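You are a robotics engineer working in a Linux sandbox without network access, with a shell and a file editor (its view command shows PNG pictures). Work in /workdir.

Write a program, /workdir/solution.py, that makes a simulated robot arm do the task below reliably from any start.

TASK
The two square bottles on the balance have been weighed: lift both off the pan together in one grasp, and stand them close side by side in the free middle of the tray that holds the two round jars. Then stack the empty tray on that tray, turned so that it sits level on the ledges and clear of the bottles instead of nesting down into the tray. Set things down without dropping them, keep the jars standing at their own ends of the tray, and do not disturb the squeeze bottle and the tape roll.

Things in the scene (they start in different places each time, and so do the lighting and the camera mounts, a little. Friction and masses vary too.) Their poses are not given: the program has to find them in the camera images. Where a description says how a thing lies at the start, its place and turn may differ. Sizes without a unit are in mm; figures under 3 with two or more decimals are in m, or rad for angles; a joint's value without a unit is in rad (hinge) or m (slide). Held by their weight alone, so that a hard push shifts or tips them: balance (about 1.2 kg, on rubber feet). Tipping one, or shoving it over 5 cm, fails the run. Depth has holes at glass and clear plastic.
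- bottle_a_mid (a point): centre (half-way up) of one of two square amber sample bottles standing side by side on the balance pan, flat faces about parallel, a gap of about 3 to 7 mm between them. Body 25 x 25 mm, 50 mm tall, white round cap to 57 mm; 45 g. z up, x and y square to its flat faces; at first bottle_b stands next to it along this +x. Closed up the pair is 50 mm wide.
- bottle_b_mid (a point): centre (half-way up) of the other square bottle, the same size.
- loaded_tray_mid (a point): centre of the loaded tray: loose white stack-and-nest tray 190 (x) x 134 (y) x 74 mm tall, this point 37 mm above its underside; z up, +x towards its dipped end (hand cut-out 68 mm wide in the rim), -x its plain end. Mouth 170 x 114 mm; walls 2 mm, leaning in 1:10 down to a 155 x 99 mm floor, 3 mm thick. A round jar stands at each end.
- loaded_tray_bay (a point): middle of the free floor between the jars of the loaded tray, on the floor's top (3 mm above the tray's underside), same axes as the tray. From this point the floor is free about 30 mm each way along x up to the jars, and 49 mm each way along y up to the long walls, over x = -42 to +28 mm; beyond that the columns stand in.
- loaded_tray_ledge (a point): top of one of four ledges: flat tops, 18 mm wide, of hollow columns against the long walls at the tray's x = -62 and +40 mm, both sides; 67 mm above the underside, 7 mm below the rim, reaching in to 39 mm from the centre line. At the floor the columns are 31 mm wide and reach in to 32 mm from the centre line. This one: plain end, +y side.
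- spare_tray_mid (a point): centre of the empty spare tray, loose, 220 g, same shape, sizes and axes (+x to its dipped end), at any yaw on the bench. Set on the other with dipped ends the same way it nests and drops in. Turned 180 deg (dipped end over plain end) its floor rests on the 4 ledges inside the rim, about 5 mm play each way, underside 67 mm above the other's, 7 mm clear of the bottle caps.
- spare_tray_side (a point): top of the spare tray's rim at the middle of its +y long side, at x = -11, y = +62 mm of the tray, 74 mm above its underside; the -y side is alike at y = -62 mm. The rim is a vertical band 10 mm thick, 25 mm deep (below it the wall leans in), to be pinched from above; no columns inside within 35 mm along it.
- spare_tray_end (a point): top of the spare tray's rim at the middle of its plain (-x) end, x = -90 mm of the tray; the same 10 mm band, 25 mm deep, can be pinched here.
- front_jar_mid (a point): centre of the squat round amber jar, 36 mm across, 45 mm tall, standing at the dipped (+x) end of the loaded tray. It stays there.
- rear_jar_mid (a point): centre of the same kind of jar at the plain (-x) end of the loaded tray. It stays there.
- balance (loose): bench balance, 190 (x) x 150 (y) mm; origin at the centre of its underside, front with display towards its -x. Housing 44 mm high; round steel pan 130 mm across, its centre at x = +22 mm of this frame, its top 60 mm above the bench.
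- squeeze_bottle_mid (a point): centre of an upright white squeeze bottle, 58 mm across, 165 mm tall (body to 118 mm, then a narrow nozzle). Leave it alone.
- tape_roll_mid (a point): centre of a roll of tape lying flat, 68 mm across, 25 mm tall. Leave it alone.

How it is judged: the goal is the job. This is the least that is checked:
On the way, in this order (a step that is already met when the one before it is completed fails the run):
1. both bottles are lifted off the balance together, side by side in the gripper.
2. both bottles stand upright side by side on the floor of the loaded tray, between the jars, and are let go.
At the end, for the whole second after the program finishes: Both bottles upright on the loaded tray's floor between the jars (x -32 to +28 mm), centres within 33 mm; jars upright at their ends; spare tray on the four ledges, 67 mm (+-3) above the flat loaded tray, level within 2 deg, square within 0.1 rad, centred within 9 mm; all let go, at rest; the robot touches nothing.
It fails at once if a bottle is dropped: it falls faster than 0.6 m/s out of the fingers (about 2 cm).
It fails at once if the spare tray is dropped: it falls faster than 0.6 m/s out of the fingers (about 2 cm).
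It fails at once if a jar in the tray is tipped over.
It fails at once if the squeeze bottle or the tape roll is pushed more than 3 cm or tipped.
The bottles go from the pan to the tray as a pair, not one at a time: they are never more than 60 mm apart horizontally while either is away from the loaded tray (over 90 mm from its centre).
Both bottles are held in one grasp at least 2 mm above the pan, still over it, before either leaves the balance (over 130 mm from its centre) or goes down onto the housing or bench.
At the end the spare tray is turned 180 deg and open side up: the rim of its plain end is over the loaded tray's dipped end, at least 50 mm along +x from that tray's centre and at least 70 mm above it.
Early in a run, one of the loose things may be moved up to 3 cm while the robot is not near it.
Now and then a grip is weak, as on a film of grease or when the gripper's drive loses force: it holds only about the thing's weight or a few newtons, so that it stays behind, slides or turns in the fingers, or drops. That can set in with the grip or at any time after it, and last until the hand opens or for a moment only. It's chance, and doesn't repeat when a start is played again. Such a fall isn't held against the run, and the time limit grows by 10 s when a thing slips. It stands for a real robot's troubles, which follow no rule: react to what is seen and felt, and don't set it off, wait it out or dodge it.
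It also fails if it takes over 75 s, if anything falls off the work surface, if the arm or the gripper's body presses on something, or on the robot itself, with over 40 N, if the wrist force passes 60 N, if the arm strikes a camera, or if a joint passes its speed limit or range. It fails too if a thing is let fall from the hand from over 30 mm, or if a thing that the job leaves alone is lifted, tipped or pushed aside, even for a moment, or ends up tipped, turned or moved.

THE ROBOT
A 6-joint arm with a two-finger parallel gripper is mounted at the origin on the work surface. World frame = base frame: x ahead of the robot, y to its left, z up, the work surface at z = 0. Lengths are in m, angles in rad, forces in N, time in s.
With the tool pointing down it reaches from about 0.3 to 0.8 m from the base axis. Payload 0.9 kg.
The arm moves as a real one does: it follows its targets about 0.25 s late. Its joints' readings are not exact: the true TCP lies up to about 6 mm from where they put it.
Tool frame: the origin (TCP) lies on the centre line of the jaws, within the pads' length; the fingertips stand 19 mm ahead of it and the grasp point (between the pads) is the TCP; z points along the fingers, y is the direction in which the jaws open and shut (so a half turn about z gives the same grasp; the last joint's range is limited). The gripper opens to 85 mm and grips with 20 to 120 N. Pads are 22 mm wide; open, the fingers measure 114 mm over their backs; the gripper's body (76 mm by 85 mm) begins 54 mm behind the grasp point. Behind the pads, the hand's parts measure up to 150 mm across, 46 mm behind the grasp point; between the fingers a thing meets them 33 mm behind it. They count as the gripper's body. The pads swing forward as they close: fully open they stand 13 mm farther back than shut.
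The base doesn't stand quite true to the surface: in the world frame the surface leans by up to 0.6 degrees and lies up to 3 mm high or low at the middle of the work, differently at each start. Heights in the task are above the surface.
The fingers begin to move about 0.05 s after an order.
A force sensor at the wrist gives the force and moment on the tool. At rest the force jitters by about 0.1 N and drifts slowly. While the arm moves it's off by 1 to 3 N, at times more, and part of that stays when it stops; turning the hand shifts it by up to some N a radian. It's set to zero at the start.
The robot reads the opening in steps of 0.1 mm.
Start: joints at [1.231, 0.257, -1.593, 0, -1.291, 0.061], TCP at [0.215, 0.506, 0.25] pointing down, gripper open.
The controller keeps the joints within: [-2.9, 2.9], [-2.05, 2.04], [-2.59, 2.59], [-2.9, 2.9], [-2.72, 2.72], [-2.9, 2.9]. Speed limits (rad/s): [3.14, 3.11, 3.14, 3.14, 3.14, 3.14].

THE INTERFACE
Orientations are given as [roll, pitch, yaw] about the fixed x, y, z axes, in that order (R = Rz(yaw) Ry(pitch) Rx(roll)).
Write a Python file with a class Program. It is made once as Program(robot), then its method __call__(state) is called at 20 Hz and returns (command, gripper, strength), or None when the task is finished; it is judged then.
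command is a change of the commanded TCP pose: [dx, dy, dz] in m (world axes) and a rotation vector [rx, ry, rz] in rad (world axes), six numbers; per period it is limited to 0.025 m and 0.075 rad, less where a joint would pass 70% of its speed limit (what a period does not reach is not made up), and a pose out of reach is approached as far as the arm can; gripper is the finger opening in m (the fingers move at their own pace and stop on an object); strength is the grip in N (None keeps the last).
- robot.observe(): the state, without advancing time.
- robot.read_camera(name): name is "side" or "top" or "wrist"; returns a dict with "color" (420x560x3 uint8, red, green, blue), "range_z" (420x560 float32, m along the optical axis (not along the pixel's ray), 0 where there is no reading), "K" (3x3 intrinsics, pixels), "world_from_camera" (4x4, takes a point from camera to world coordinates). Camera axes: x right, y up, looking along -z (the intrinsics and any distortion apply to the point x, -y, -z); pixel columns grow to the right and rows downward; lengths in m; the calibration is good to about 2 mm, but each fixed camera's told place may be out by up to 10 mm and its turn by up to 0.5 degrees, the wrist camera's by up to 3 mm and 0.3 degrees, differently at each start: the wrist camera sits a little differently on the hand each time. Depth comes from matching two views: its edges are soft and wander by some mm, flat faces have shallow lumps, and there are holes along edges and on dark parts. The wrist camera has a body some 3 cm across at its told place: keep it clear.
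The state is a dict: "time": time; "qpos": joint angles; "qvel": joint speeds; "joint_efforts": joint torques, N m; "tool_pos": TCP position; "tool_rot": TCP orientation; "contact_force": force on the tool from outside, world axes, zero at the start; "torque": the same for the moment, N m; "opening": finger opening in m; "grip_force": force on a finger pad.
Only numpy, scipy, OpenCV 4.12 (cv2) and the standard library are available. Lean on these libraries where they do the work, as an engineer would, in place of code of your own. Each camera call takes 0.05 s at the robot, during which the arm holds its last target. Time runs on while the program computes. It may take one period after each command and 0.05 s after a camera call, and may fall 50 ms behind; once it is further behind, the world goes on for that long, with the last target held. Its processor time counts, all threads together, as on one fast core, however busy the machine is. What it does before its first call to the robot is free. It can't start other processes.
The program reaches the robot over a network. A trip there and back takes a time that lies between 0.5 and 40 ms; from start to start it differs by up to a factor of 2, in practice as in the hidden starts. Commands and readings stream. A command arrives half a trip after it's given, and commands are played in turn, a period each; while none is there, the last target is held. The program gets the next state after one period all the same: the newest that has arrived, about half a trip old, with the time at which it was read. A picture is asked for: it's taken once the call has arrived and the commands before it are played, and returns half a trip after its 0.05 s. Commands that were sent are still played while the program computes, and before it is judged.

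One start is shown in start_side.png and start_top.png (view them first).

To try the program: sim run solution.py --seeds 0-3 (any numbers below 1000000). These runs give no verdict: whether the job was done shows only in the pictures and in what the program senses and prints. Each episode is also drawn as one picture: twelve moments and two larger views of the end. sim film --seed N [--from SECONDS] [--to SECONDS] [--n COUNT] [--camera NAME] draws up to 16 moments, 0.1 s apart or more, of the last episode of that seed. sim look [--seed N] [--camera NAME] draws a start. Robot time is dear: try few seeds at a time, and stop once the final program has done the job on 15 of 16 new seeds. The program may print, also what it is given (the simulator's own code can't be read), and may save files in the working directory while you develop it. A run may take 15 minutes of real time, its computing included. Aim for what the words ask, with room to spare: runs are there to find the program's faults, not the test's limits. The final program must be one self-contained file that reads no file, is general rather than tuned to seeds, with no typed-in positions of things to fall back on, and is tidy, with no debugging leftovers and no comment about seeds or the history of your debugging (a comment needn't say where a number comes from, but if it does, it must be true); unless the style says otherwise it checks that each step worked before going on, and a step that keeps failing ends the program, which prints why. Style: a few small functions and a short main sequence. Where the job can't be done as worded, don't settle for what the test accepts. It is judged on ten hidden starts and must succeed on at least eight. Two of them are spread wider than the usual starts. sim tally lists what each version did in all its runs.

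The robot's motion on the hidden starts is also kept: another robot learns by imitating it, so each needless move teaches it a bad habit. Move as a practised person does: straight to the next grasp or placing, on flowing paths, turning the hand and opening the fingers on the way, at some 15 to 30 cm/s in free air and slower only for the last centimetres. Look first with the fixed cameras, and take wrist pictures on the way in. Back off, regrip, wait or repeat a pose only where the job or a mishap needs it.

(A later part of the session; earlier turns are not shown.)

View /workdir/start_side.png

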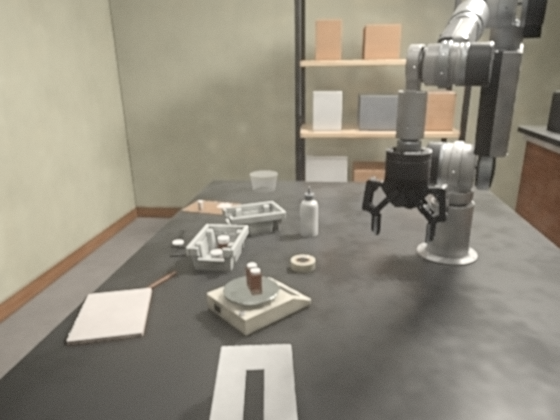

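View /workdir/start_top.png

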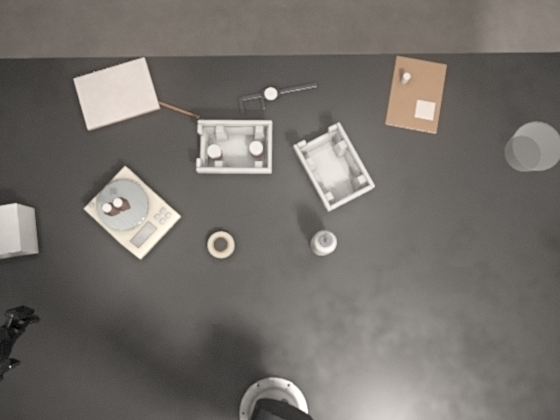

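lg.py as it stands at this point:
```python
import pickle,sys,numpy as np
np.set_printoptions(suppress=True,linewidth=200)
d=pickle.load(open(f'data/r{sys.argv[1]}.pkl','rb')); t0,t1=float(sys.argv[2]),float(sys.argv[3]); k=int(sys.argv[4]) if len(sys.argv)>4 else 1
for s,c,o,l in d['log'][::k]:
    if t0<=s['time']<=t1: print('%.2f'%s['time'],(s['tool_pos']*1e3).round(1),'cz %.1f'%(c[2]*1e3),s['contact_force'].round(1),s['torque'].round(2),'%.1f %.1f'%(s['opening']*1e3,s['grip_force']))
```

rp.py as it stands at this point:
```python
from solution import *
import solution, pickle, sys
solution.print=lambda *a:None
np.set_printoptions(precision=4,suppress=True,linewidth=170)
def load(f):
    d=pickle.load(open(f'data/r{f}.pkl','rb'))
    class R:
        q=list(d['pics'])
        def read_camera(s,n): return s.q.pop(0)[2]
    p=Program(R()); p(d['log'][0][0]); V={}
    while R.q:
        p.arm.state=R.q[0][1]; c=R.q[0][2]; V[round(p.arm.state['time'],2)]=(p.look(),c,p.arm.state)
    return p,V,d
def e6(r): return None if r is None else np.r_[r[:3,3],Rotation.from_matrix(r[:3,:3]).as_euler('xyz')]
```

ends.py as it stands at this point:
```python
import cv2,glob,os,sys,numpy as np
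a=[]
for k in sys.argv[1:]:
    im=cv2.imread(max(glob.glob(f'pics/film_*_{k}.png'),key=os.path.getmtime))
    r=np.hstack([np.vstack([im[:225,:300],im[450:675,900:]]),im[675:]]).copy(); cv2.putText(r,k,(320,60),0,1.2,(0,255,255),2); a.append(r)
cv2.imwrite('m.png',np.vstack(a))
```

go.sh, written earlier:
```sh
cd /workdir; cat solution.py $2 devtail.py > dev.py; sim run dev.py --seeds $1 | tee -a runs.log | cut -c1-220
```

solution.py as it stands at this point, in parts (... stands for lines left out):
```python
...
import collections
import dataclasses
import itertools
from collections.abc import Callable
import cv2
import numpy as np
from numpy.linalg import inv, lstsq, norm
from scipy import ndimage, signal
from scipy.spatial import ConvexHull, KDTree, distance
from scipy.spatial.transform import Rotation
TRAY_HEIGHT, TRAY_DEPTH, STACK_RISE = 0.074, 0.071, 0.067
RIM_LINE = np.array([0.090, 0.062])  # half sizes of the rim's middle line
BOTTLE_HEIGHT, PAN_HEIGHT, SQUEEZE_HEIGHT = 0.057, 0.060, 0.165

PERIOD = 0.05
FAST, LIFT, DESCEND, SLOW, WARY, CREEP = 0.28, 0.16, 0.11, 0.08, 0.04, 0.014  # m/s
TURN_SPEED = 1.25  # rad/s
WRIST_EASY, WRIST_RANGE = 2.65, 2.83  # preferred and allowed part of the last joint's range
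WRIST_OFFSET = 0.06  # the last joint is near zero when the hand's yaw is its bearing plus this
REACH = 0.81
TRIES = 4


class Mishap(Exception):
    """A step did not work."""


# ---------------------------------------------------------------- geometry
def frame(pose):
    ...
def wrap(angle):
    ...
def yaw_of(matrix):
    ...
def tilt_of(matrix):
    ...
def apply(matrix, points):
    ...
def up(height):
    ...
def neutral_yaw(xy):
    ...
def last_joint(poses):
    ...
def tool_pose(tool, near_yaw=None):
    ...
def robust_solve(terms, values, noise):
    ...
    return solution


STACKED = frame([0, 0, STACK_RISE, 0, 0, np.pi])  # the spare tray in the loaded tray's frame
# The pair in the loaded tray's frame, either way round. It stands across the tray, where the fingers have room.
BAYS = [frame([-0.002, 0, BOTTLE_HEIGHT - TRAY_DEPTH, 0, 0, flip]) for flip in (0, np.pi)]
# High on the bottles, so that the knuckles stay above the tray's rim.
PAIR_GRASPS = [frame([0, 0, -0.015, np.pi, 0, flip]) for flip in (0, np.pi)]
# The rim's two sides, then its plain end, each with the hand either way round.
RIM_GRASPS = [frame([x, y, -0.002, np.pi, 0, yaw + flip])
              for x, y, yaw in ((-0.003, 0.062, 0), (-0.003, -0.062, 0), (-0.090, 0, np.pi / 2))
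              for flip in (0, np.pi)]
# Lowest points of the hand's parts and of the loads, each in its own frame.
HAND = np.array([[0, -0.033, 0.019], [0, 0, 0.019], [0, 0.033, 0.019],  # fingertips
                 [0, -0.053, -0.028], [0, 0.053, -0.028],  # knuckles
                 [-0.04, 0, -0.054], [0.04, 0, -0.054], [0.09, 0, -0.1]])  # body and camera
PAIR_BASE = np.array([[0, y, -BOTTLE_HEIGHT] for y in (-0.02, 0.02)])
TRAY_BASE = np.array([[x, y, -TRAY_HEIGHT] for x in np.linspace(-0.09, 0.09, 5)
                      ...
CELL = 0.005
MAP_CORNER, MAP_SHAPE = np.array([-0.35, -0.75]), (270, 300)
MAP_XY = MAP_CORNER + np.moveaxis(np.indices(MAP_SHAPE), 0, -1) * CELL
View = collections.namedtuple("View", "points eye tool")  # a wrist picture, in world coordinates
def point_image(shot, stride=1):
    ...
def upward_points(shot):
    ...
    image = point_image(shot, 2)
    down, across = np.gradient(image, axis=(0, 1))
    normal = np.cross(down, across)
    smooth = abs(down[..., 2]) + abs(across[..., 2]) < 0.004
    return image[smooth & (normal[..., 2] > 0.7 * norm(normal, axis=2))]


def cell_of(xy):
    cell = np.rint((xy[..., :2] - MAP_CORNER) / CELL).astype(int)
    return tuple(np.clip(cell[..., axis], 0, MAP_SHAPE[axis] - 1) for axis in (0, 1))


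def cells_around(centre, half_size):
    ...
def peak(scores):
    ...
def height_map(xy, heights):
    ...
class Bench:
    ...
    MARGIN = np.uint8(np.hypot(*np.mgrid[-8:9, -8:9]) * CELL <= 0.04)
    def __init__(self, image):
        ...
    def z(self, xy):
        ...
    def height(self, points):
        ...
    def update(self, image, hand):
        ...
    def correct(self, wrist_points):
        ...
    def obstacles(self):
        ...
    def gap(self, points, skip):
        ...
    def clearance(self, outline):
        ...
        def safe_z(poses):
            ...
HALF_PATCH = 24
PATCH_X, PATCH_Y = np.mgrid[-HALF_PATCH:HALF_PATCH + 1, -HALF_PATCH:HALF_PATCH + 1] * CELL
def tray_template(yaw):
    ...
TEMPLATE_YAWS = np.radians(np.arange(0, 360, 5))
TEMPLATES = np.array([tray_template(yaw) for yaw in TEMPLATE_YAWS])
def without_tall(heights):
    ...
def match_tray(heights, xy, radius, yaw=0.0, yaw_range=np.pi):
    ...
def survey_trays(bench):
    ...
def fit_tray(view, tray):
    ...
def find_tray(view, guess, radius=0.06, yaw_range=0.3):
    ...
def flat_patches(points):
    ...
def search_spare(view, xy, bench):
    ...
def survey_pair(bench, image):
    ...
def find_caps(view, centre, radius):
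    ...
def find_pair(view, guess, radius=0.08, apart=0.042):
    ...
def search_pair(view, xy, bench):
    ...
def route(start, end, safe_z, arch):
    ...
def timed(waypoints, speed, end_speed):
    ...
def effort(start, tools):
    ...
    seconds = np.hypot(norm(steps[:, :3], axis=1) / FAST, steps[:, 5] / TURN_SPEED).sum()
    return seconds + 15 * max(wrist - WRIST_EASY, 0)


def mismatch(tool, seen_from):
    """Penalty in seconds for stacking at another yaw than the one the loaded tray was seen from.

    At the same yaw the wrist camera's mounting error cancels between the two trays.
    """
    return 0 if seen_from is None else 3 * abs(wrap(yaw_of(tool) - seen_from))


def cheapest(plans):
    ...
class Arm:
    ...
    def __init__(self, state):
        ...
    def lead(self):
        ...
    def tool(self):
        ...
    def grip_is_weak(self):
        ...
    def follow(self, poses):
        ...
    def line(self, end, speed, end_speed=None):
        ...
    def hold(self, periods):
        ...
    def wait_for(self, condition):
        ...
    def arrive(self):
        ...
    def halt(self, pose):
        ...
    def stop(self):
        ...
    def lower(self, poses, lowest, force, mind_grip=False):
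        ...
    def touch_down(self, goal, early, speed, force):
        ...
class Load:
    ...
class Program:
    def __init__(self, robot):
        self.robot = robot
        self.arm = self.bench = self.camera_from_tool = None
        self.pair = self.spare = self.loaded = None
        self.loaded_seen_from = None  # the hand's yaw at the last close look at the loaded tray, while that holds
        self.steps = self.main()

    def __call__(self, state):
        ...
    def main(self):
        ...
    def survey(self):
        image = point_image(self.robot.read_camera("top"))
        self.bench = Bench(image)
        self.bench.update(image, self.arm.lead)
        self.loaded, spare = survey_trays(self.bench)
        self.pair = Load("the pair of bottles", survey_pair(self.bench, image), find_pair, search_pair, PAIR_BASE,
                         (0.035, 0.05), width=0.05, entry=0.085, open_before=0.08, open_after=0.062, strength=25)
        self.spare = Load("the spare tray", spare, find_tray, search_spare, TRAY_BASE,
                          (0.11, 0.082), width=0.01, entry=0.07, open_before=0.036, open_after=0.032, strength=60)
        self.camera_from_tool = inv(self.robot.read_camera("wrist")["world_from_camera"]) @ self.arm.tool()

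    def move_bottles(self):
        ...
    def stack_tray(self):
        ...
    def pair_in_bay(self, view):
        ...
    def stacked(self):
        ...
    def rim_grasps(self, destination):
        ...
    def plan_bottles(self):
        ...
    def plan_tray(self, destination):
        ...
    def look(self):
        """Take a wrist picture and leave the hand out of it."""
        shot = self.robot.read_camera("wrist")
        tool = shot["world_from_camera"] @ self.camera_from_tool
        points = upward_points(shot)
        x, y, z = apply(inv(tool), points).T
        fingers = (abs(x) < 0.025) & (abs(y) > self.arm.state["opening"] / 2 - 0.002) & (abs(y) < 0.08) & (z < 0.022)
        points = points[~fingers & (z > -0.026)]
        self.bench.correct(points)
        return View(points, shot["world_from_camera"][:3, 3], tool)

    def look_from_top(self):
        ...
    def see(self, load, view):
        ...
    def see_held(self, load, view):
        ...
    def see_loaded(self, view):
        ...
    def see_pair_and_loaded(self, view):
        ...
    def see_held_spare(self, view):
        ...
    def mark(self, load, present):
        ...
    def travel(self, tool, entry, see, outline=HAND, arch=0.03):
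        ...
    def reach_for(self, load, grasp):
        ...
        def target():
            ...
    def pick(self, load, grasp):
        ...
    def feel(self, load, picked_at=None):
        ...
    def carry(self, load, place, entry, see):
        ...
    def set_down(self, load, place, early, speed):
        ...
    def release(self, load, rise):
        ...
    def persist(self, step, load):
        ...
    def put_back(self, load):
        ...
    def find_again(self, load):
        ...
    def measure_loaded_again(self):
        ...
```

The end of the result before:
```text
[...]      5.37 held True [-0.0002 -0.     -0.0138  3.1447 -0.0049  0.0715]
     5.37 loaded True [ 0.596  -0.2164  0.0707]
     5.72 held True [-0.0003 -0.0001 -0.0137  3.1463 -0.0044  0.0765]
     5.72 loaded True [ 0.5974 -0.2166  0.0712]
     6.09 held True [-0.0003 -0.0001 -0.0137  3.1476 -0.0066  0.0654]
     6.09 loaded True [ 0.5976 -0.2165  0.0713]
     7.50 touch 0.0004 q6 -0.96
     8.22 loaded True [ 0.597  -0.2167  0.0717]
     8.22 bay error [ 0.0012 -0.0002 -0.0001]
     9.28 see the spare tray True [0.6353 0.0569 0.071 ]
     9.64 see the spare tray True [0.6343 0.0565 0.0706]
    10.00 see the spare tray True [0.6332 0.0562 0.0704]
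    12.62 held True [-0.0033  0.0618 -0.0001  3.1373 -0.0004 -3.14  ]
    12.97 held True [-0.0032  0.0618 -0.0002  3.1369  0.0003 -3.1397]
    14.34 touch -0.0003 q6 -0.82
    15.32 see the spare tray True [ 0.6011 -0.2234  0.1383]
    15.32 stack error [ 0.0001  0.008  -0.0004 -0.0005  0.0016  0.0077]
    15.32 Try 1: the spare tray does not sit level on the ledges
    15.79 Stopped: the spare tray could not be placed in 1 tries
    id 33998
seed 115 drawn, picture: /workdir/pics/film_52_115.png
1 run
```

```bash
cd /workdir; python3 lg.py 33998 13.6 15.4; sim film --seed 115 --from 13.8 --to 15.3 --n 16 --camera wrist
```

View /workdir/pics/part_3_115.png

```text
13.64 [ 566.9 -161.4  157.1] cz 142.7 [-0.2  1.1 -2.1] [0.12 0.1  0.01] 8.8 67.1
13.69 [ 566.3 -161.8  153.6] cz 142.0 [ 0.1  0.8 -1.9] [ 0.13  0.09 -0.  ] 8.8 67.1
13.74 [ 565.9 -162.2  150.7] cz 141.3 [-0.   1.3 -3.1] [0.12 0.08 0.  ] 8.8 67.1
13.79 [ 565.6 -162.5  148.5] cz 140.6 [ 0.3  1.3 -2.5] [0.12 0.08 0.02] 8.8 67.1
13.84 [ 565.5 -162.7  146.9] cz 139.9 [-0.1  1.  -2.3] [ 0.12  0.08 -0.  ] 8.8 67.1
13.89 [ 565.4 -162.9  145.5] cz 139.2 [ 0.1  0.9 -2.5] [0.13 0.08 0.02] 8.8 67.1
13.94 [ 565.4 -163.   144.4] cz 138.5 [ 0.4  1.  -2.2] [ 0.14  0.06 -0.01] 8.8 67.1
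13.99 [ 565.3 -163.1  143.4] cz 137.8 [ 0.6  1.  -2.2] [ 0.12  0.08 -0.  ] 8.8 67.1
14.04 [ 565.3 -163.2  142.5] cz 137.1 [ 0.7  1.2 -1.4] [0.13 0.07 0.01] 8.8 67.1
14.09 [ 565.2 -163.3  141.6] cz 136.4 [ 0.3  1.1 -1.7] [0.14 0.06 0.01] 8.8 67.1
14.14 [ 565.2 -163.3  140.8] cz 135.7 [ 0.8  1.2 -2. ] [ 0.13  0.08 -0.  ] 8.8 67.1
14.19 [ 565.2 -163.3  140. ] cz 134.9 [ 0.4  1.7 -1.9] [0.14 0.08 0.01] 8.8 67.1
14.24 [ 565.1 -163.3  139.2] cz 134.2 [ 0.4  1.4 -2.3] [0.13 0.07 0.01] 8.8 67.1
14.29 [ 565.1 -163.4  138.5] cz 133.5 [ 0.   1.3 -2.4] [0.14 0.07 0.  ] 8.8 67.1
14.34 [ 565.1 -163.4  137.9] cz 136.4 [-0.4  1.6  4.7] [ 0.22  0.22 -0.03] 8.8 68.2
14.39 [ 565.2 -163.4  137.9] cz 136.4 [-1.8  3.4 10.6] [ 0.54  0.45 -0.03] 8.8 69.0
14.57 [ 565.6 -163.6  137.1] cz 137.6 [0.8 1.8 0.3] [ 0.05 -0.    0.01] 31.5 0.0
14.62 [ 565.5 -163.5  136.9] cz 140.1 [0.4 2.  1.1] [ 0.09 -0.03  0.  ] 32.0 0.4
14.68 [ 565.6 -163.5  136.9] cz 143.9 [0.5 2.1 1.3] [ 0.1  -0.05  0.02] 32.0 0.5
14.72 [ 565.6 -163.5  136.9] cz 148.9 [0.7 2.  1.3] [ 0.09 -0.05  0.01] 32.0 0.5
14.78 [ 565.5 -163.5  136.9] cz 155.1 [0.5 2.1 1.4] [ 0.09 -0.03  0.01] 32.0 0.5
14.82 [ 565.1 -163.5  136.9] cz 162.6 [1.5 1.4 1.8] [-0.06 -0.19  0.01] 32.0 0.6
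14.88 [ 563.7 -163.1  137.1] cz 170.1 [ 0.2  2.1 -0.2] [ 0.03 -0.01  0.  ] 32.0 0.0
14.93 [ 562.4 -162.8  138.9] cz 177.6 [ 0.8  1.7 -1.1] [0.04 0.   0.  ] 32.0 0.0
14.97 [ 562.4 -162.8  143.2] cz 183.9 [0.6 1.  0. ] [ 0.02 -0.01  0.  ] 32.0 0.0
15.03 [ 563.1 -163.   149.2] cz 188.9 [ 0.6  1.5 -0.2] [ 0.02 -0.01  0.02] 32.0 0.0
15.07 [ 563.8 -163.2  156.3] cz 192.6 [ 1.1  1.2 -1.3] [ 0.02 -0.03 -0.01] 32.0 0.0
15.12 [ 564.5 -163.3  163.6] cz 195.1 [ 0.5 -0.3  0.2] [ 0.04 -0.01  0.01] 32.0 0.0
15.18 [ 564.9 -163.4  170.6] cz 196.4 [0.9 0.5 0.7] [ 0.01 -0.   -0.03] 32.0 0.0
15.22 [ 565.2 -163.5  176.9] cz 196.4 [0.9 0.8 0.6] [ 0.03 -0.01 -0.01] 32.0 0.0
15.28 [ 565.3 -163.5  182.3] cz 196.4 [0.5 0.6 1.1] [-0.   -0.01  0.  ] 32.0 0.0
15.32 [ 565.4 -163.5  186.7] cz 186.7 [1.  0.8 1.3] [0.04 0.   0.01] 32.0 0.0
picture: /workdir/pics/part_3_115.png
```

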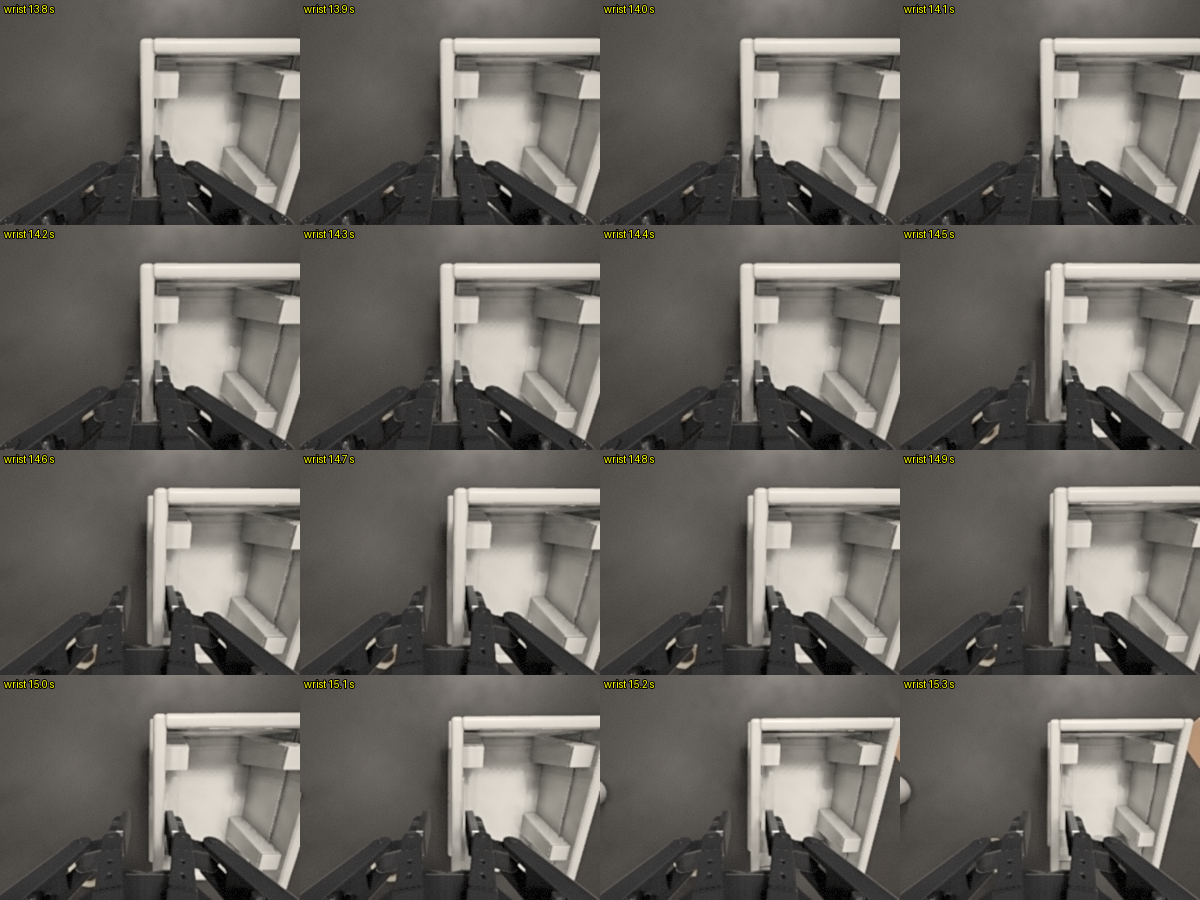

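```bash
cd /workdir; cat > t12.py <<'E'
from rp import *
import glob
seen=set()
for f in sorted(glob.glob('data/r*.pkl'))+sorted(glob.glob('data/s*.pkl')):
    d=pickle.load(open(f,'rb'))
    if 'pics' in d: top,c,s=d['pics'][0][2],d['pics'][1][2],d['log'][0][0]
    else: top,c,s=d['top'],d['wrist'],d['state']
    k=int(top['world_from_camera'][0,3]*1e5)
    if k in seen: continue
    seen.add(k)
    T=frame(np.r_[s['tool_pos'],s['tool_rot']]); q=apply(inv(T),point_image(c)).reshape(-1,3); q=q[np.isfinite(q[:,2])]*1e3
    m=(abs(q[:,0])<6)&(abs(abs(q[:,1])-60)<5)&(q[:,2]<-35)&(q[:,2]>-65)
    pad=(abs(q[:,0])<8)&(abs(abs(q[:,1])-42.5)<5)&(q[:,2]>-22)&(q[:,2]<-5)
    print(k,m.sum(),'knuckle z %.1f'%np.mean([np.median(q[m&(q[:,1]*g>0),2]) for g in (1,-1)]),'pad y',[round(float(np.median(q[pad&(q[:,1]*g>0),1])),1) for g in (1,-1)])
E
python3 t12.py; python3 lg.py 33998 10.8 11.6;  python3 lg.py 33998 7.4 8.2
```

```text
32557 2653 knuckle z -48.4 pad y [42.1, -43.6]
33998 2522 knuckle z -44.8 pad y [42.8, -42.8]
34464 2656 knuckle z -46.1 pad y [42.6, -42.8]
34572 2515 knuckle z -48.5 pad y [40.6, -44.8]
34775 2627 knuckle z -46.7 pad y [44.0, -42.1]
35067 2612 knuckle z -49.6 pad y [42.9, -42.5]
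35816 2785 knuckle z -49.7 pad y [43.4, -41.3]
35881 2467 knuckle z -49.2 pad y [43.7, -41.2]
37373 2818 knuckle z -48.5 pad y [41.8, -43.9]
38170 2777 knuckle z -50.1 pad y [43.8, -41.7]
38315 2769 knuckle z -46.4 pad y [40.9, -44.6]
34824 3615 knuckle z -46.9 pad y [43.1, -42.3]
10.81 [581.5  22.5  77.1] cz 68.6 [ 1.3 -1.9 -0.2] [-0.04 -0.04  0.01] 36.1 0.0
10.86 [581.4  22.5  74.7] cz 68.6 [ 1.2 -2.1 -0.2] [-0.03 -0.02  0.02] 36.1 0.0
10.91 [581.4  22.5  73. ] cz 68.6 [ 0.9 -1.5 -0.7] [-0.04 -0.02  0.03] 36.1 0.0
10.96 [581.3  22.5  71.8] cz 68.6 [ 1.2 -2.1 -0.3] [-0.04 -0.04  0.02] 36.1 0.0
11.07 [581.4  22.5  70.4] cz 68.6 [ 1.1 -1.4 -0.1] [-0.05 -0.04  0.01] 22.7 0.0
11.12 [581.5  22.6  70.1] cz 68.6 [ 1.5 -1.6  0. ] [-0.05 -0.03  0.01] 15.2 0.0
11.17 [581.8  22.5  70.2] cz 70.1 [ 1.2 -1.3  6.4] [0.02 0.02 0.03] 8.8 68.4
11.22 [581.7  22.5  70.2] cz 73.0 [-0.1 -1.4 14. ] [0.08 0.13 0.01] 8.8 69.4
11.27 [581.7  22.5  70.2] cz 77.4 [-0.3 -1.5 14.5] [ 0.12  0.17 -0.01] 8.8 69.5
11.32 [581.8  22.5  70.2] cz 83.2 [-0.4 -1.2 14.5] [ 0.1   0.16 -0.01] 8.8 69.5
11.37 [581.8  22.5  70.2] cz 90.3 [-0.3 -1.4 14.3] [ 0.11  0.17 -0.01] 8.8 69.5
11.42 [581.7  22.5  70.2] cz 98.6 [ 3.1 -1.5  5.3] [ 0.06 -0.41  0.04] 8.8 68.0
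11.47 [580.9  22.4  70.7] cz 106.8 [ 1.6 -1.6 -1.4] [-0.11 -0.15  0.  ] 8.8 67.1
11.52 [578.9  22.2  72.5] cz 114.7 [ 1.3 -1.7 -3.5] [-0.14  0.08  0.02] 8.8 67.0
11.57 [577.6  22.1  76.4] cz 123.1 [ 0.5 -2.4 -3.4] [-0.14  0.13  0.03] 8.8 67.0
7.40 [ 596.7 -217.4   45. ] cz 39.6 [ 0.4  1.3 -0.5] [ 0.02 -0.    0.  ] 49.6 26.2
7.45 [ 596.7 -217.4   44.2] cz 38.9 [ 0.3  1.  -0.3] [ 0.03 -0.    0.01] 49.6 26.2
7.50 [ 596.8 -217.5   44. ] cz 42.5 [ 0.   2.5 14.6] [ 0.41  0.36 -0.01] 49.6 28.3
7.55 [ 596.8 -217.5   44. ] cz 42.5 [-1.1  2.8 15.4] [ 0.44  0.6  -0.01] 49.6 28.3
7.67 [ 598.2 -217.9   44. ] cz 43.8 [ 0.9  5.3 27.4] [ 1.25  0.3  -0.19] 61.4 17.6
7.72 [ 598.2 -217.9   44. ] cz 46.6 [ 1.6  6.1 27.2] [ 1.32  0.2  -0.21] 61.8 17.7
7.77 [ 598.2 -217.9   44.1] cz 50.7 [ 1.4  6.2 27.7] [ 1.38  0.24 -0.22] 61.8 17.7
7.82 [ 598.2 -217.9   44.1] cz 56.1 [ 1.5  6.3 27.5] [ 1.37  0.23 -0.23] 61.8 17.6
7.87 [ 598.2 -217.9   44.1] cz 62.9 [ 2.9  5.7 22.5] [ 1.14 -0.04 -0.22] 61.8 16.6
7.92 [ 598.1 -217.9   44.3] cz 71.1 [3.9 1.6 8.8] [ 0.14 -0.43 -0.07] 61.8 10.7
7.97 [ 597.2 -217.6   44.8] cz 79.3 [2.7 0.6 0.5] [ 0.02 -0.2   0.  ] 61.9 1.2
8.02 [ 595.5 -217.1   46.5] cz 87.5 [ 1.4  0.8 -0.5] [ 0.02  0.01 -0.  ] 62.0 0.0
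8.07 [ 594.1 -216.6   49.8] cz 95.7 [ 0.7  0.8 -0.5] [ 0.01  0.   -0.  ] 62.0 0.0
8.12 [ 593.5 -216.4   55.3] cz 103.8 [-0.6  0.8 -0.6] [0.02 0.02 0.  ] 62.0 0.0
8.17 [ 594.  -216.6   62.7] cz 112.0 [-0.   0.4 -1. ] [ 0.01  0.01 -0.01] 62.0 0.0
```

```bash
cd /workdir; python3 - <<'E'
s=open('solution.py').read()
def rep(a,b,n=1):
    global s
    assert s.count(a)==n,(a,s.count(a))
    s=s.replace(a,b)
rep("frame([0, 0, -0.015, np.pi, 0, flip])","frame([0, 0, -0.011, np.pi, 0, flip])")
rep("frame([x, y, -0.002, np.pi, 0, yaw + flip])","frame([x, y, 0.001, np.pi, 0, yaw + flip])")
rep("# The rim's two sides, then its plain end, each with the hand either way round.\n",
    "# The rim's two sides, then its plain end, each with the hand either way round. The fingertips stay\n# well above the step where the wall begins, which they would drag as they open.\n")
rep('''def cell_of(xy):''','''def mount_error(shot, tool):
    """How far the wrist camera sees the fully open hand from where it is, as a tool-frame shift."""
    x, y, z = np.moveaxis(apply(inv(tool), point_image(shot)), -1, 0)
    pads = (abs(x) < 0.008) & (abs(abs(y) - 0.0425) < 0.005) & (abs(z + 0.014) < 0.008)
    knuckles = (abs(x) < 0.006) & (abs(abs(y) - 0.06) < 0.005) & (abs(z - KNUCKLE_TOP) < 0.015)
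    sides = (y > 0, y < 0)
    if min((part & side).sum() for part in (pads, knuckles) for side in sides) < 50:
        raise Mishap("the wrist camera does not see the open fingers")
    sideways = np.mean([np.median(y[pads & side]) for side in sides])
    ahead = np.mean([np.median(z[knuckles & side]) for side in sides]) - KNUCKLE_TOP
    return frame([0, sideways, ahead, 0, 0, 0])


def cell_of(xy):''')
rep("REACH = 0.81\n","REACH = 0.81\nKNUCKLE_TOP = -0.048  # tool z of the open hand's knuckle tops, 60 mm from its centre line\n")
rep("self.arm = self.bench = self.camera_from_tool = None","self.arm = self.bench = self.told_mount = self.true_mount = None")
rep('''        self.camera_from_tool = inv(self.robot.read_camera("wrist")["world_from_camera"]) @ self.arm.tool()
''','''        shot, tool = self.robot.read_camera("wrist"), self.arm.tool()
        self.told_mount = inv(tool) @ shot["world_from_camera"]
        self.true_mount = inv(mount_error(shot, tool)) @ self.told_mount
''')
rep('''        tool = shot["world_from_camera"] @ self.camera_from_tool
        points = upward_points(shot)
''','''        tool = shot["world_from_camera"] @ inv(self.told_mount)
        camera = tool @ self.true_mount
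        points = upward_points(dict(shot, world_from_camera=camera))
''')
rep('return View(points, shot["world_from_camera"][:3, 3], tool)','return View(points, camera[:3, 3], tool)')
rep("At the same yaw the wrist camera's mounting error cancels between the two trays.","At the same yaw what is left of the wrist camera's mounting error cancels between the two trays.")
open('solution.py','w').write(s)
E
python3 - <<'E'
from rp import *
import glob
for f in sorted(glob.glob('data/r*.pkl')):
    d=pickle.load(open(f,'rb'))
    if len(d['pics'])<2: continue
    c,s=d['pics'][1][2],d['log'][0][0]; T=frame(np.r_[s['tool_pos'],s['tool_rot']])
    x,y,z=np.moveaxis(apply(inv(T),point_image(c)),-1,0); pads=(abs(x)<.008)&(abs(abs(y)-.0425)<.005)&(abs(z+.014)<.008)
    print(f,mount_error(c,T)[:3,3],(pads&(y>0)).sum(),(pads&(y<0)).sum())
E
awk 'length>120' solution.py; bash go.sh 115 | grep -v "see "; python3 lg.py 33998 7.3 8.0 2
```

```text
data/r32557.pkl [ 0.     -0.0007 -0.0004] 389 602
data/r33998.pkl [0.     0.     0.0032] 481 526
data/r34464.pkl [ 0.     -0.0001  0.0019] 477 534
data/r34572.pkl [ 0.     -0.0021 -0.0005] 464 423
data/r34775.pkl [0.     0.001  0.0013] 441 448
data/r35067.pkl [ 0.      0.0002 -0.0016] 399 554
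data/r35816.pkl [ 0.      0.0011 -0.0017] 536 374
data/r35881.pkl [ 0.      0.0012 -0.0012] 526 534
data/r37373.pkl [ 0.     -0.001  -0.0005] 505 492
data/r38170.pkl [ 0.      0.001  -0.0021] 541 496
data/r38315.pkl [ 0.     -0.0018  0.0016] 412 531
seed 115: ran (16.67 s, 0.12 s of it while the program computed)
  peaks (forces smoothed over 0.04 s; joint_speed as a share of its limit): {'wrist_N': 13.05, 'joint_speed': 0.31}
  printed:
     5.42 held True [-0.0002 -0.0001 -0.0099  3.145  -0.0047  0.0195]
     5.42 loaded True [ 0.5965 -0.2166  0.0738]
     5.78 held True [-0.0002 -0.0001 -0.0098  3.1464 -0.004   0.0457]
     5.78 loaded True [ 0.5977 -0.2164  0.0742]
     6.14 held True [-0.0003 -0.0001 -0.0098  3.1482 -0.0064  0.0376]
     6.14 loaded True [ 0.5976 -0.2165  0.0743]
     7.55 touch 0.0004 q6 -0.93
     8.27 loaded True [ 0.5974 -0.2166  0.0746]
     8.27 bay error [ 0.0015 -0.0005  0.    ]
    12.77 held True [-0.0035  0.062   0.0031  3.1317  0.001  -3.1404]
    12.88 WEAK 18.22228968143463 0.00952
    13.12 held True [-0.0038  0.0618  0.0098  3.1216  0.0039 -3.1378]
    14.39 touch -0.0002 q6 -0.80
    15.30 stack error [-0.0009  0.0005 -0.0003 -0.0008  0.0006  0.0023]
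    15.30 Done: the bottles stand in the tray and the spare tray sits on its ledges.
    id 33998
seed 115 drawn, picture: /workdir/pics/film_53_115.png
1 run
7.35 [ 596.6 -217.5   53.7] cz 47.9 [ 0.   1.  -1.5] [ 0.01  0.01 -0.  ] 49.5 26.2
7.45 [ 596.7 -217.5   51.9] cz 46.5 [ 0.3  1.1 -0.4] [ 0.03 -0.02 -0.  ] 49.5 26.2
7.55 [ 596.8 -217.5   50.9] cz 49.4 [ 0.2  3.2 14.3] [ 0.53  0.33 -0.03] 49.5 28.0
7.72 [ 596.9 -217.6   49. ] cz 50.7 [-0.   1.4 -0.5] [ 0.02  0.01 -0.  ] 61.6 0.0
7.82 [ 596.8 -217.5   48.8] cz 57.5 [0.2 1.4 0. ] [ 0.03  0.01 -0.  ] 62.0 0.0
7.92 [ 596.7 -217.5   48.8] cz 69.8 [0.8 1.  0.3] [ 0.02 -0.01  0.02] 62.0 0.0
```

```bash
cd /workdir; python3 - <<'E'
s=open('solution.py').read()
a='''        raise Mishap("the wrist camera does not see the open fingers")
'''
assert a in s
s=s.replace(a,"        return np.eye(4)\n")
s=s.replace('''from where it is, as a tool-frame shift."""''','''from where it is; no shift if it is not seen."""''')
open('solution.py','w').write(s)
E
awk 'length>120' solution.py
sim run solution.py --seeds 200-207 | sed 's/(forces smoothed.*limit)//' | grep -v -E "drawn|printed"; python3 ends.py 200 201 202 203 204 205 206 207; python3 -c "
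import cv2,numpy as np
a=cv2.imread('m.png'); cv2.imwrite('m2.png',cv2.resize(np.hstack([a[:1800],a[1800:]]),None,fx=.65,fy=.65,interpolation=cv2.INTER_AREA))"
```

View /workdir/m2.png

```text
seed 200: ran (18.29 s, 0.09 s of it while the program computed)
  peaks : {'wrist_N': 18.25, 'joint_speed': 0.52}
    Done: the bottles stand in the tray and the spare tray sits on its ledges.
seed 201: ran (19.02 s, 0.38 s of it while the program computed)
  peaks : {'wrist_N': 14.56, 'joint_speed': 0.45}
    Done: the bottles stand in the tray and the spare tray sits on its ledges.
seed 202: ran (18.14 s, 0.33 s of it while the program computed)
  peaks : {'wrist_N': 13.94, 'joint_speed': 0.33}
    Done: the bottles stand in the tray and the spare tray sits on its ledges.
seed 203: ran (17.38 s, 0.12 s of it while the program computed)
  peaks : {'wrist_N': 12.72, 'joint_speed': 0.31}
    Done: the bottles stand in the tray and the spare tray sits on its ledges.
seed 204: ran (15.96 s, 0.07 s of it while the program computed)
  peaks : {'wrist_N': 18.54, 'joint_speed': 0.5}
    Done: the bottles stand in the tray and the spare tray sits on its ledges.
seed 205: ran (17.13 s, 0.07 s of it while the program computed)
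  peaks : {'wrist_N': 13.57, 'joint_speed': 0.25}
    Done: the bottles stand in the tray and the spare tray sits on its ledges.
seed 206: ran (15.42 s, 0.06 s of it while the program computed)
  peaks : {'wrist_N': 12.26, 'joint_speed': 0.25}
    Done: the bottles stand in the tray and the spare tray sits on its ledges.
seed 207: ran (17.65 s, 0.38 s of it while the program computed)
  peaks : {'wrist_N': 11.87, 'joint_speed': 0.42}
    Done: the bottles stand in the tray and the spare tray sits on its ledges.
8 run
```

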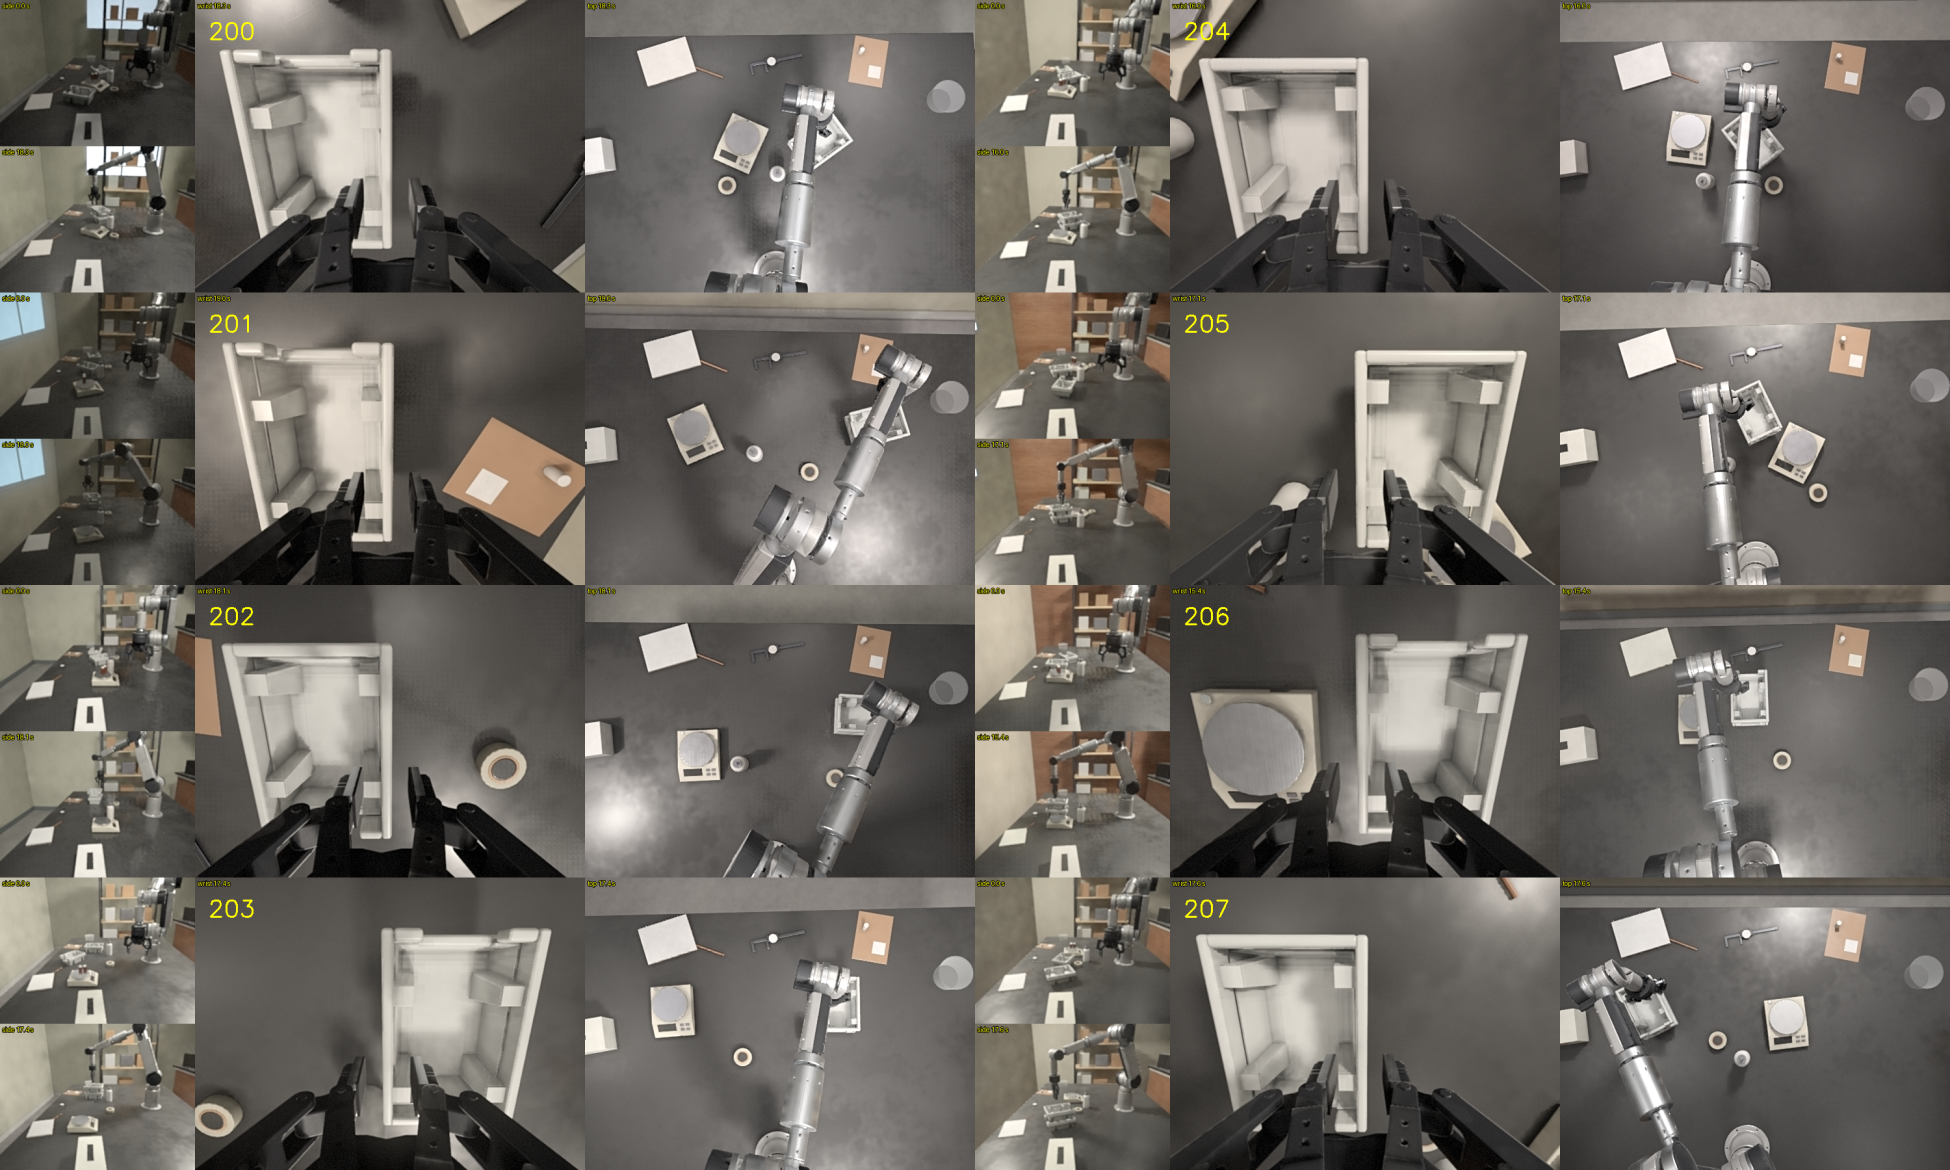

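```bash
cd /workdir; sim run solution.py --seeds 208-215 | sed 's/(forces smoothed.*limit)//' | grep -v -E "drawn|printed"; python3 ends.py 208 209 210 211 212 213 214 215; python3 -c "
import cv2,numpy as np
a=cv2.imread('m.png'); cv2.imwrite('m2.png',cv2.resize(np.hstack([a[:1800],a[1800:]]),None,fx=.65,fy=.65,interpolation=cv2.INTER_AREA))"; sim tally | tail -3; grep -n -i -E "print|seed|open\(|pickle" solution.py; wc -l solution.py
```

View /workdir/m2.png

```text
seed 208: ran (19.54 s, 0.27 s of it while the program computed)
  peaks : {'wrist_N': 12.41, 'joint_speed': 0.35}
    Done: the bottles stand in the tray and the spare tray sits on its ledges.
seed 209: ran (19.19 s, 0.33 s of it while the program computed)
  peaks : {'wrist_N': 13.19, 'joint_speed': 0.31}
    Done: the bottles stand in the tray and the spare tray sits on its ledges.
seed 210: ran (16.39 s, 0.33 s of it while the program computed)
  peaks : {'wrist_N': 19.56, 'joint_speed': 0.46}
    Done: the bottles stand in the tray and the spare tray sits on its ledges.
seed 211: ran (19.93 s, 0.44 s of it while the program computed)
  peaks : {'wrist_N': 14.16, 'joint_speed': 0.2}
    Done: the bottles stand in the tray and the spare tray sits on its ledges.
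seed 212: ran (18.74 s, 0.13 s of it while the program computed)
  peaks : {'wrist_N': 15.26, 'joint_speed': 0.35}
    Done: the bottles stand in the tray and the spare tray sits on its ledges.
seed 213: ran (17.58 s, 0.13 s of it while the program computed)
  peaks : {'wrist_N': 12.09, 'joint_speed': 0.45}
    Done: the bottles stand in the tray and the spare tray sits on its ledges.
seed 214: ran (20.32 s, 0.13 s of it while the program computed)
  peaks : {'wrist_N': 12.98, 'joint_speed': 0.32}
    Done: the bottles stand in the tray and the spare tray sits on its ledges.
seed 215: ran (21.37 s, 0.19 s of it while the program computed)
  peaks : {'wrist_N': 20.6, 'joint_speed': 0.23}
    Try 1: the grip on the spare tray went weak
    Try 2: the grip on the spare tray went weak
    Done: the bottles stand in the tray and the spare tray sits on its ledges.
8 run
version 17, dev.py: 1 runs, on seeds 115; peak wrist force 28 N, highest fall 0 mm, largest shift of a thing to be left alone 0 mm
version 18, dev.py: 1 runs, on seeds 115; peak wrist force 13 N, highest fall 0 mm, largest shift of a thing to be left alone 0 mm
version 19, solution.py as it stands: 16 runs, on seeds 200-215; peak wrist force 21 N, highest fall 0 mm, largest shift of a thing to be left alone 0 mm
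590:            print("Done: the bottles stand in the tray and the spare tray sits on its ledges.")
592:            print("Stopped:", why)
816:                print(f"Try {attempt}: {why}")
837:                print(why)
874 solution.py
```

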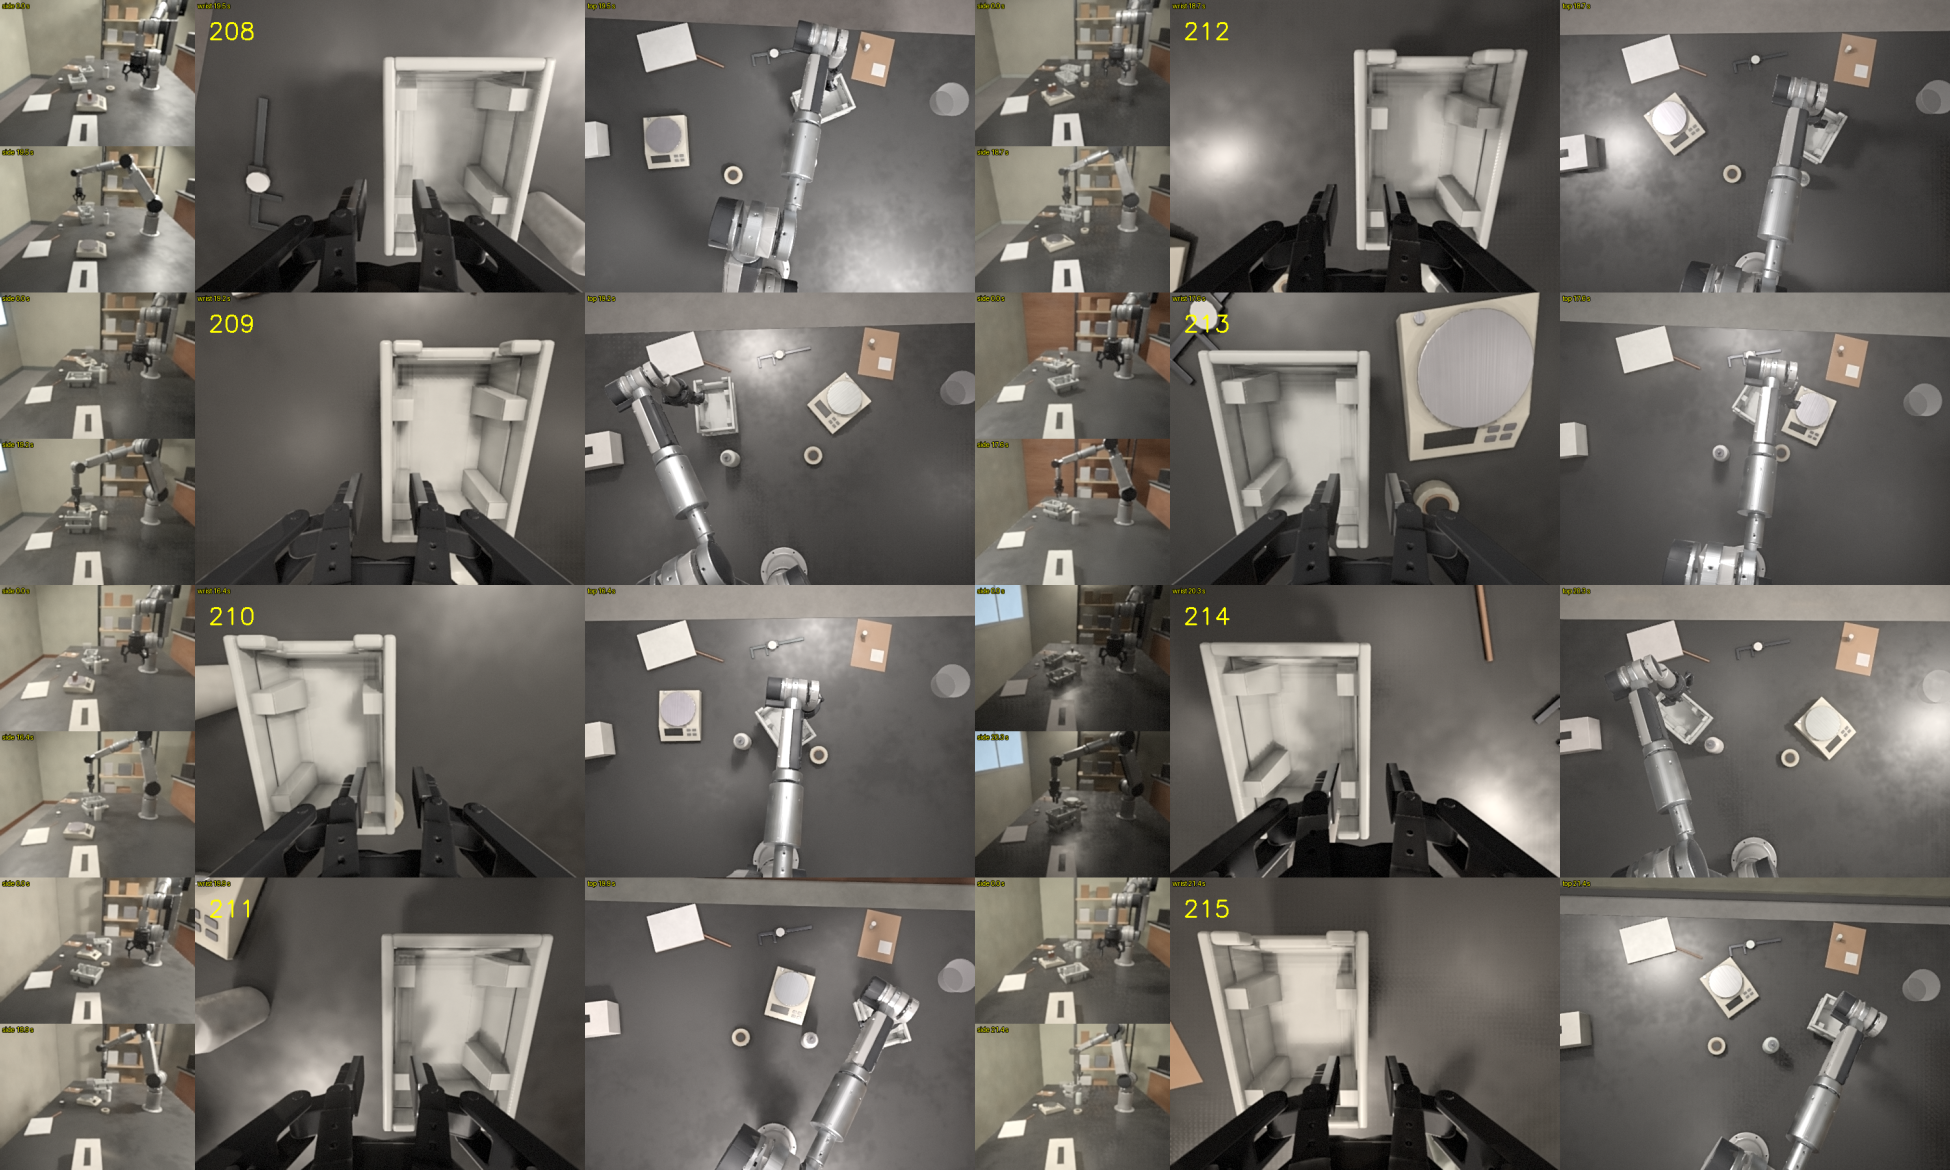

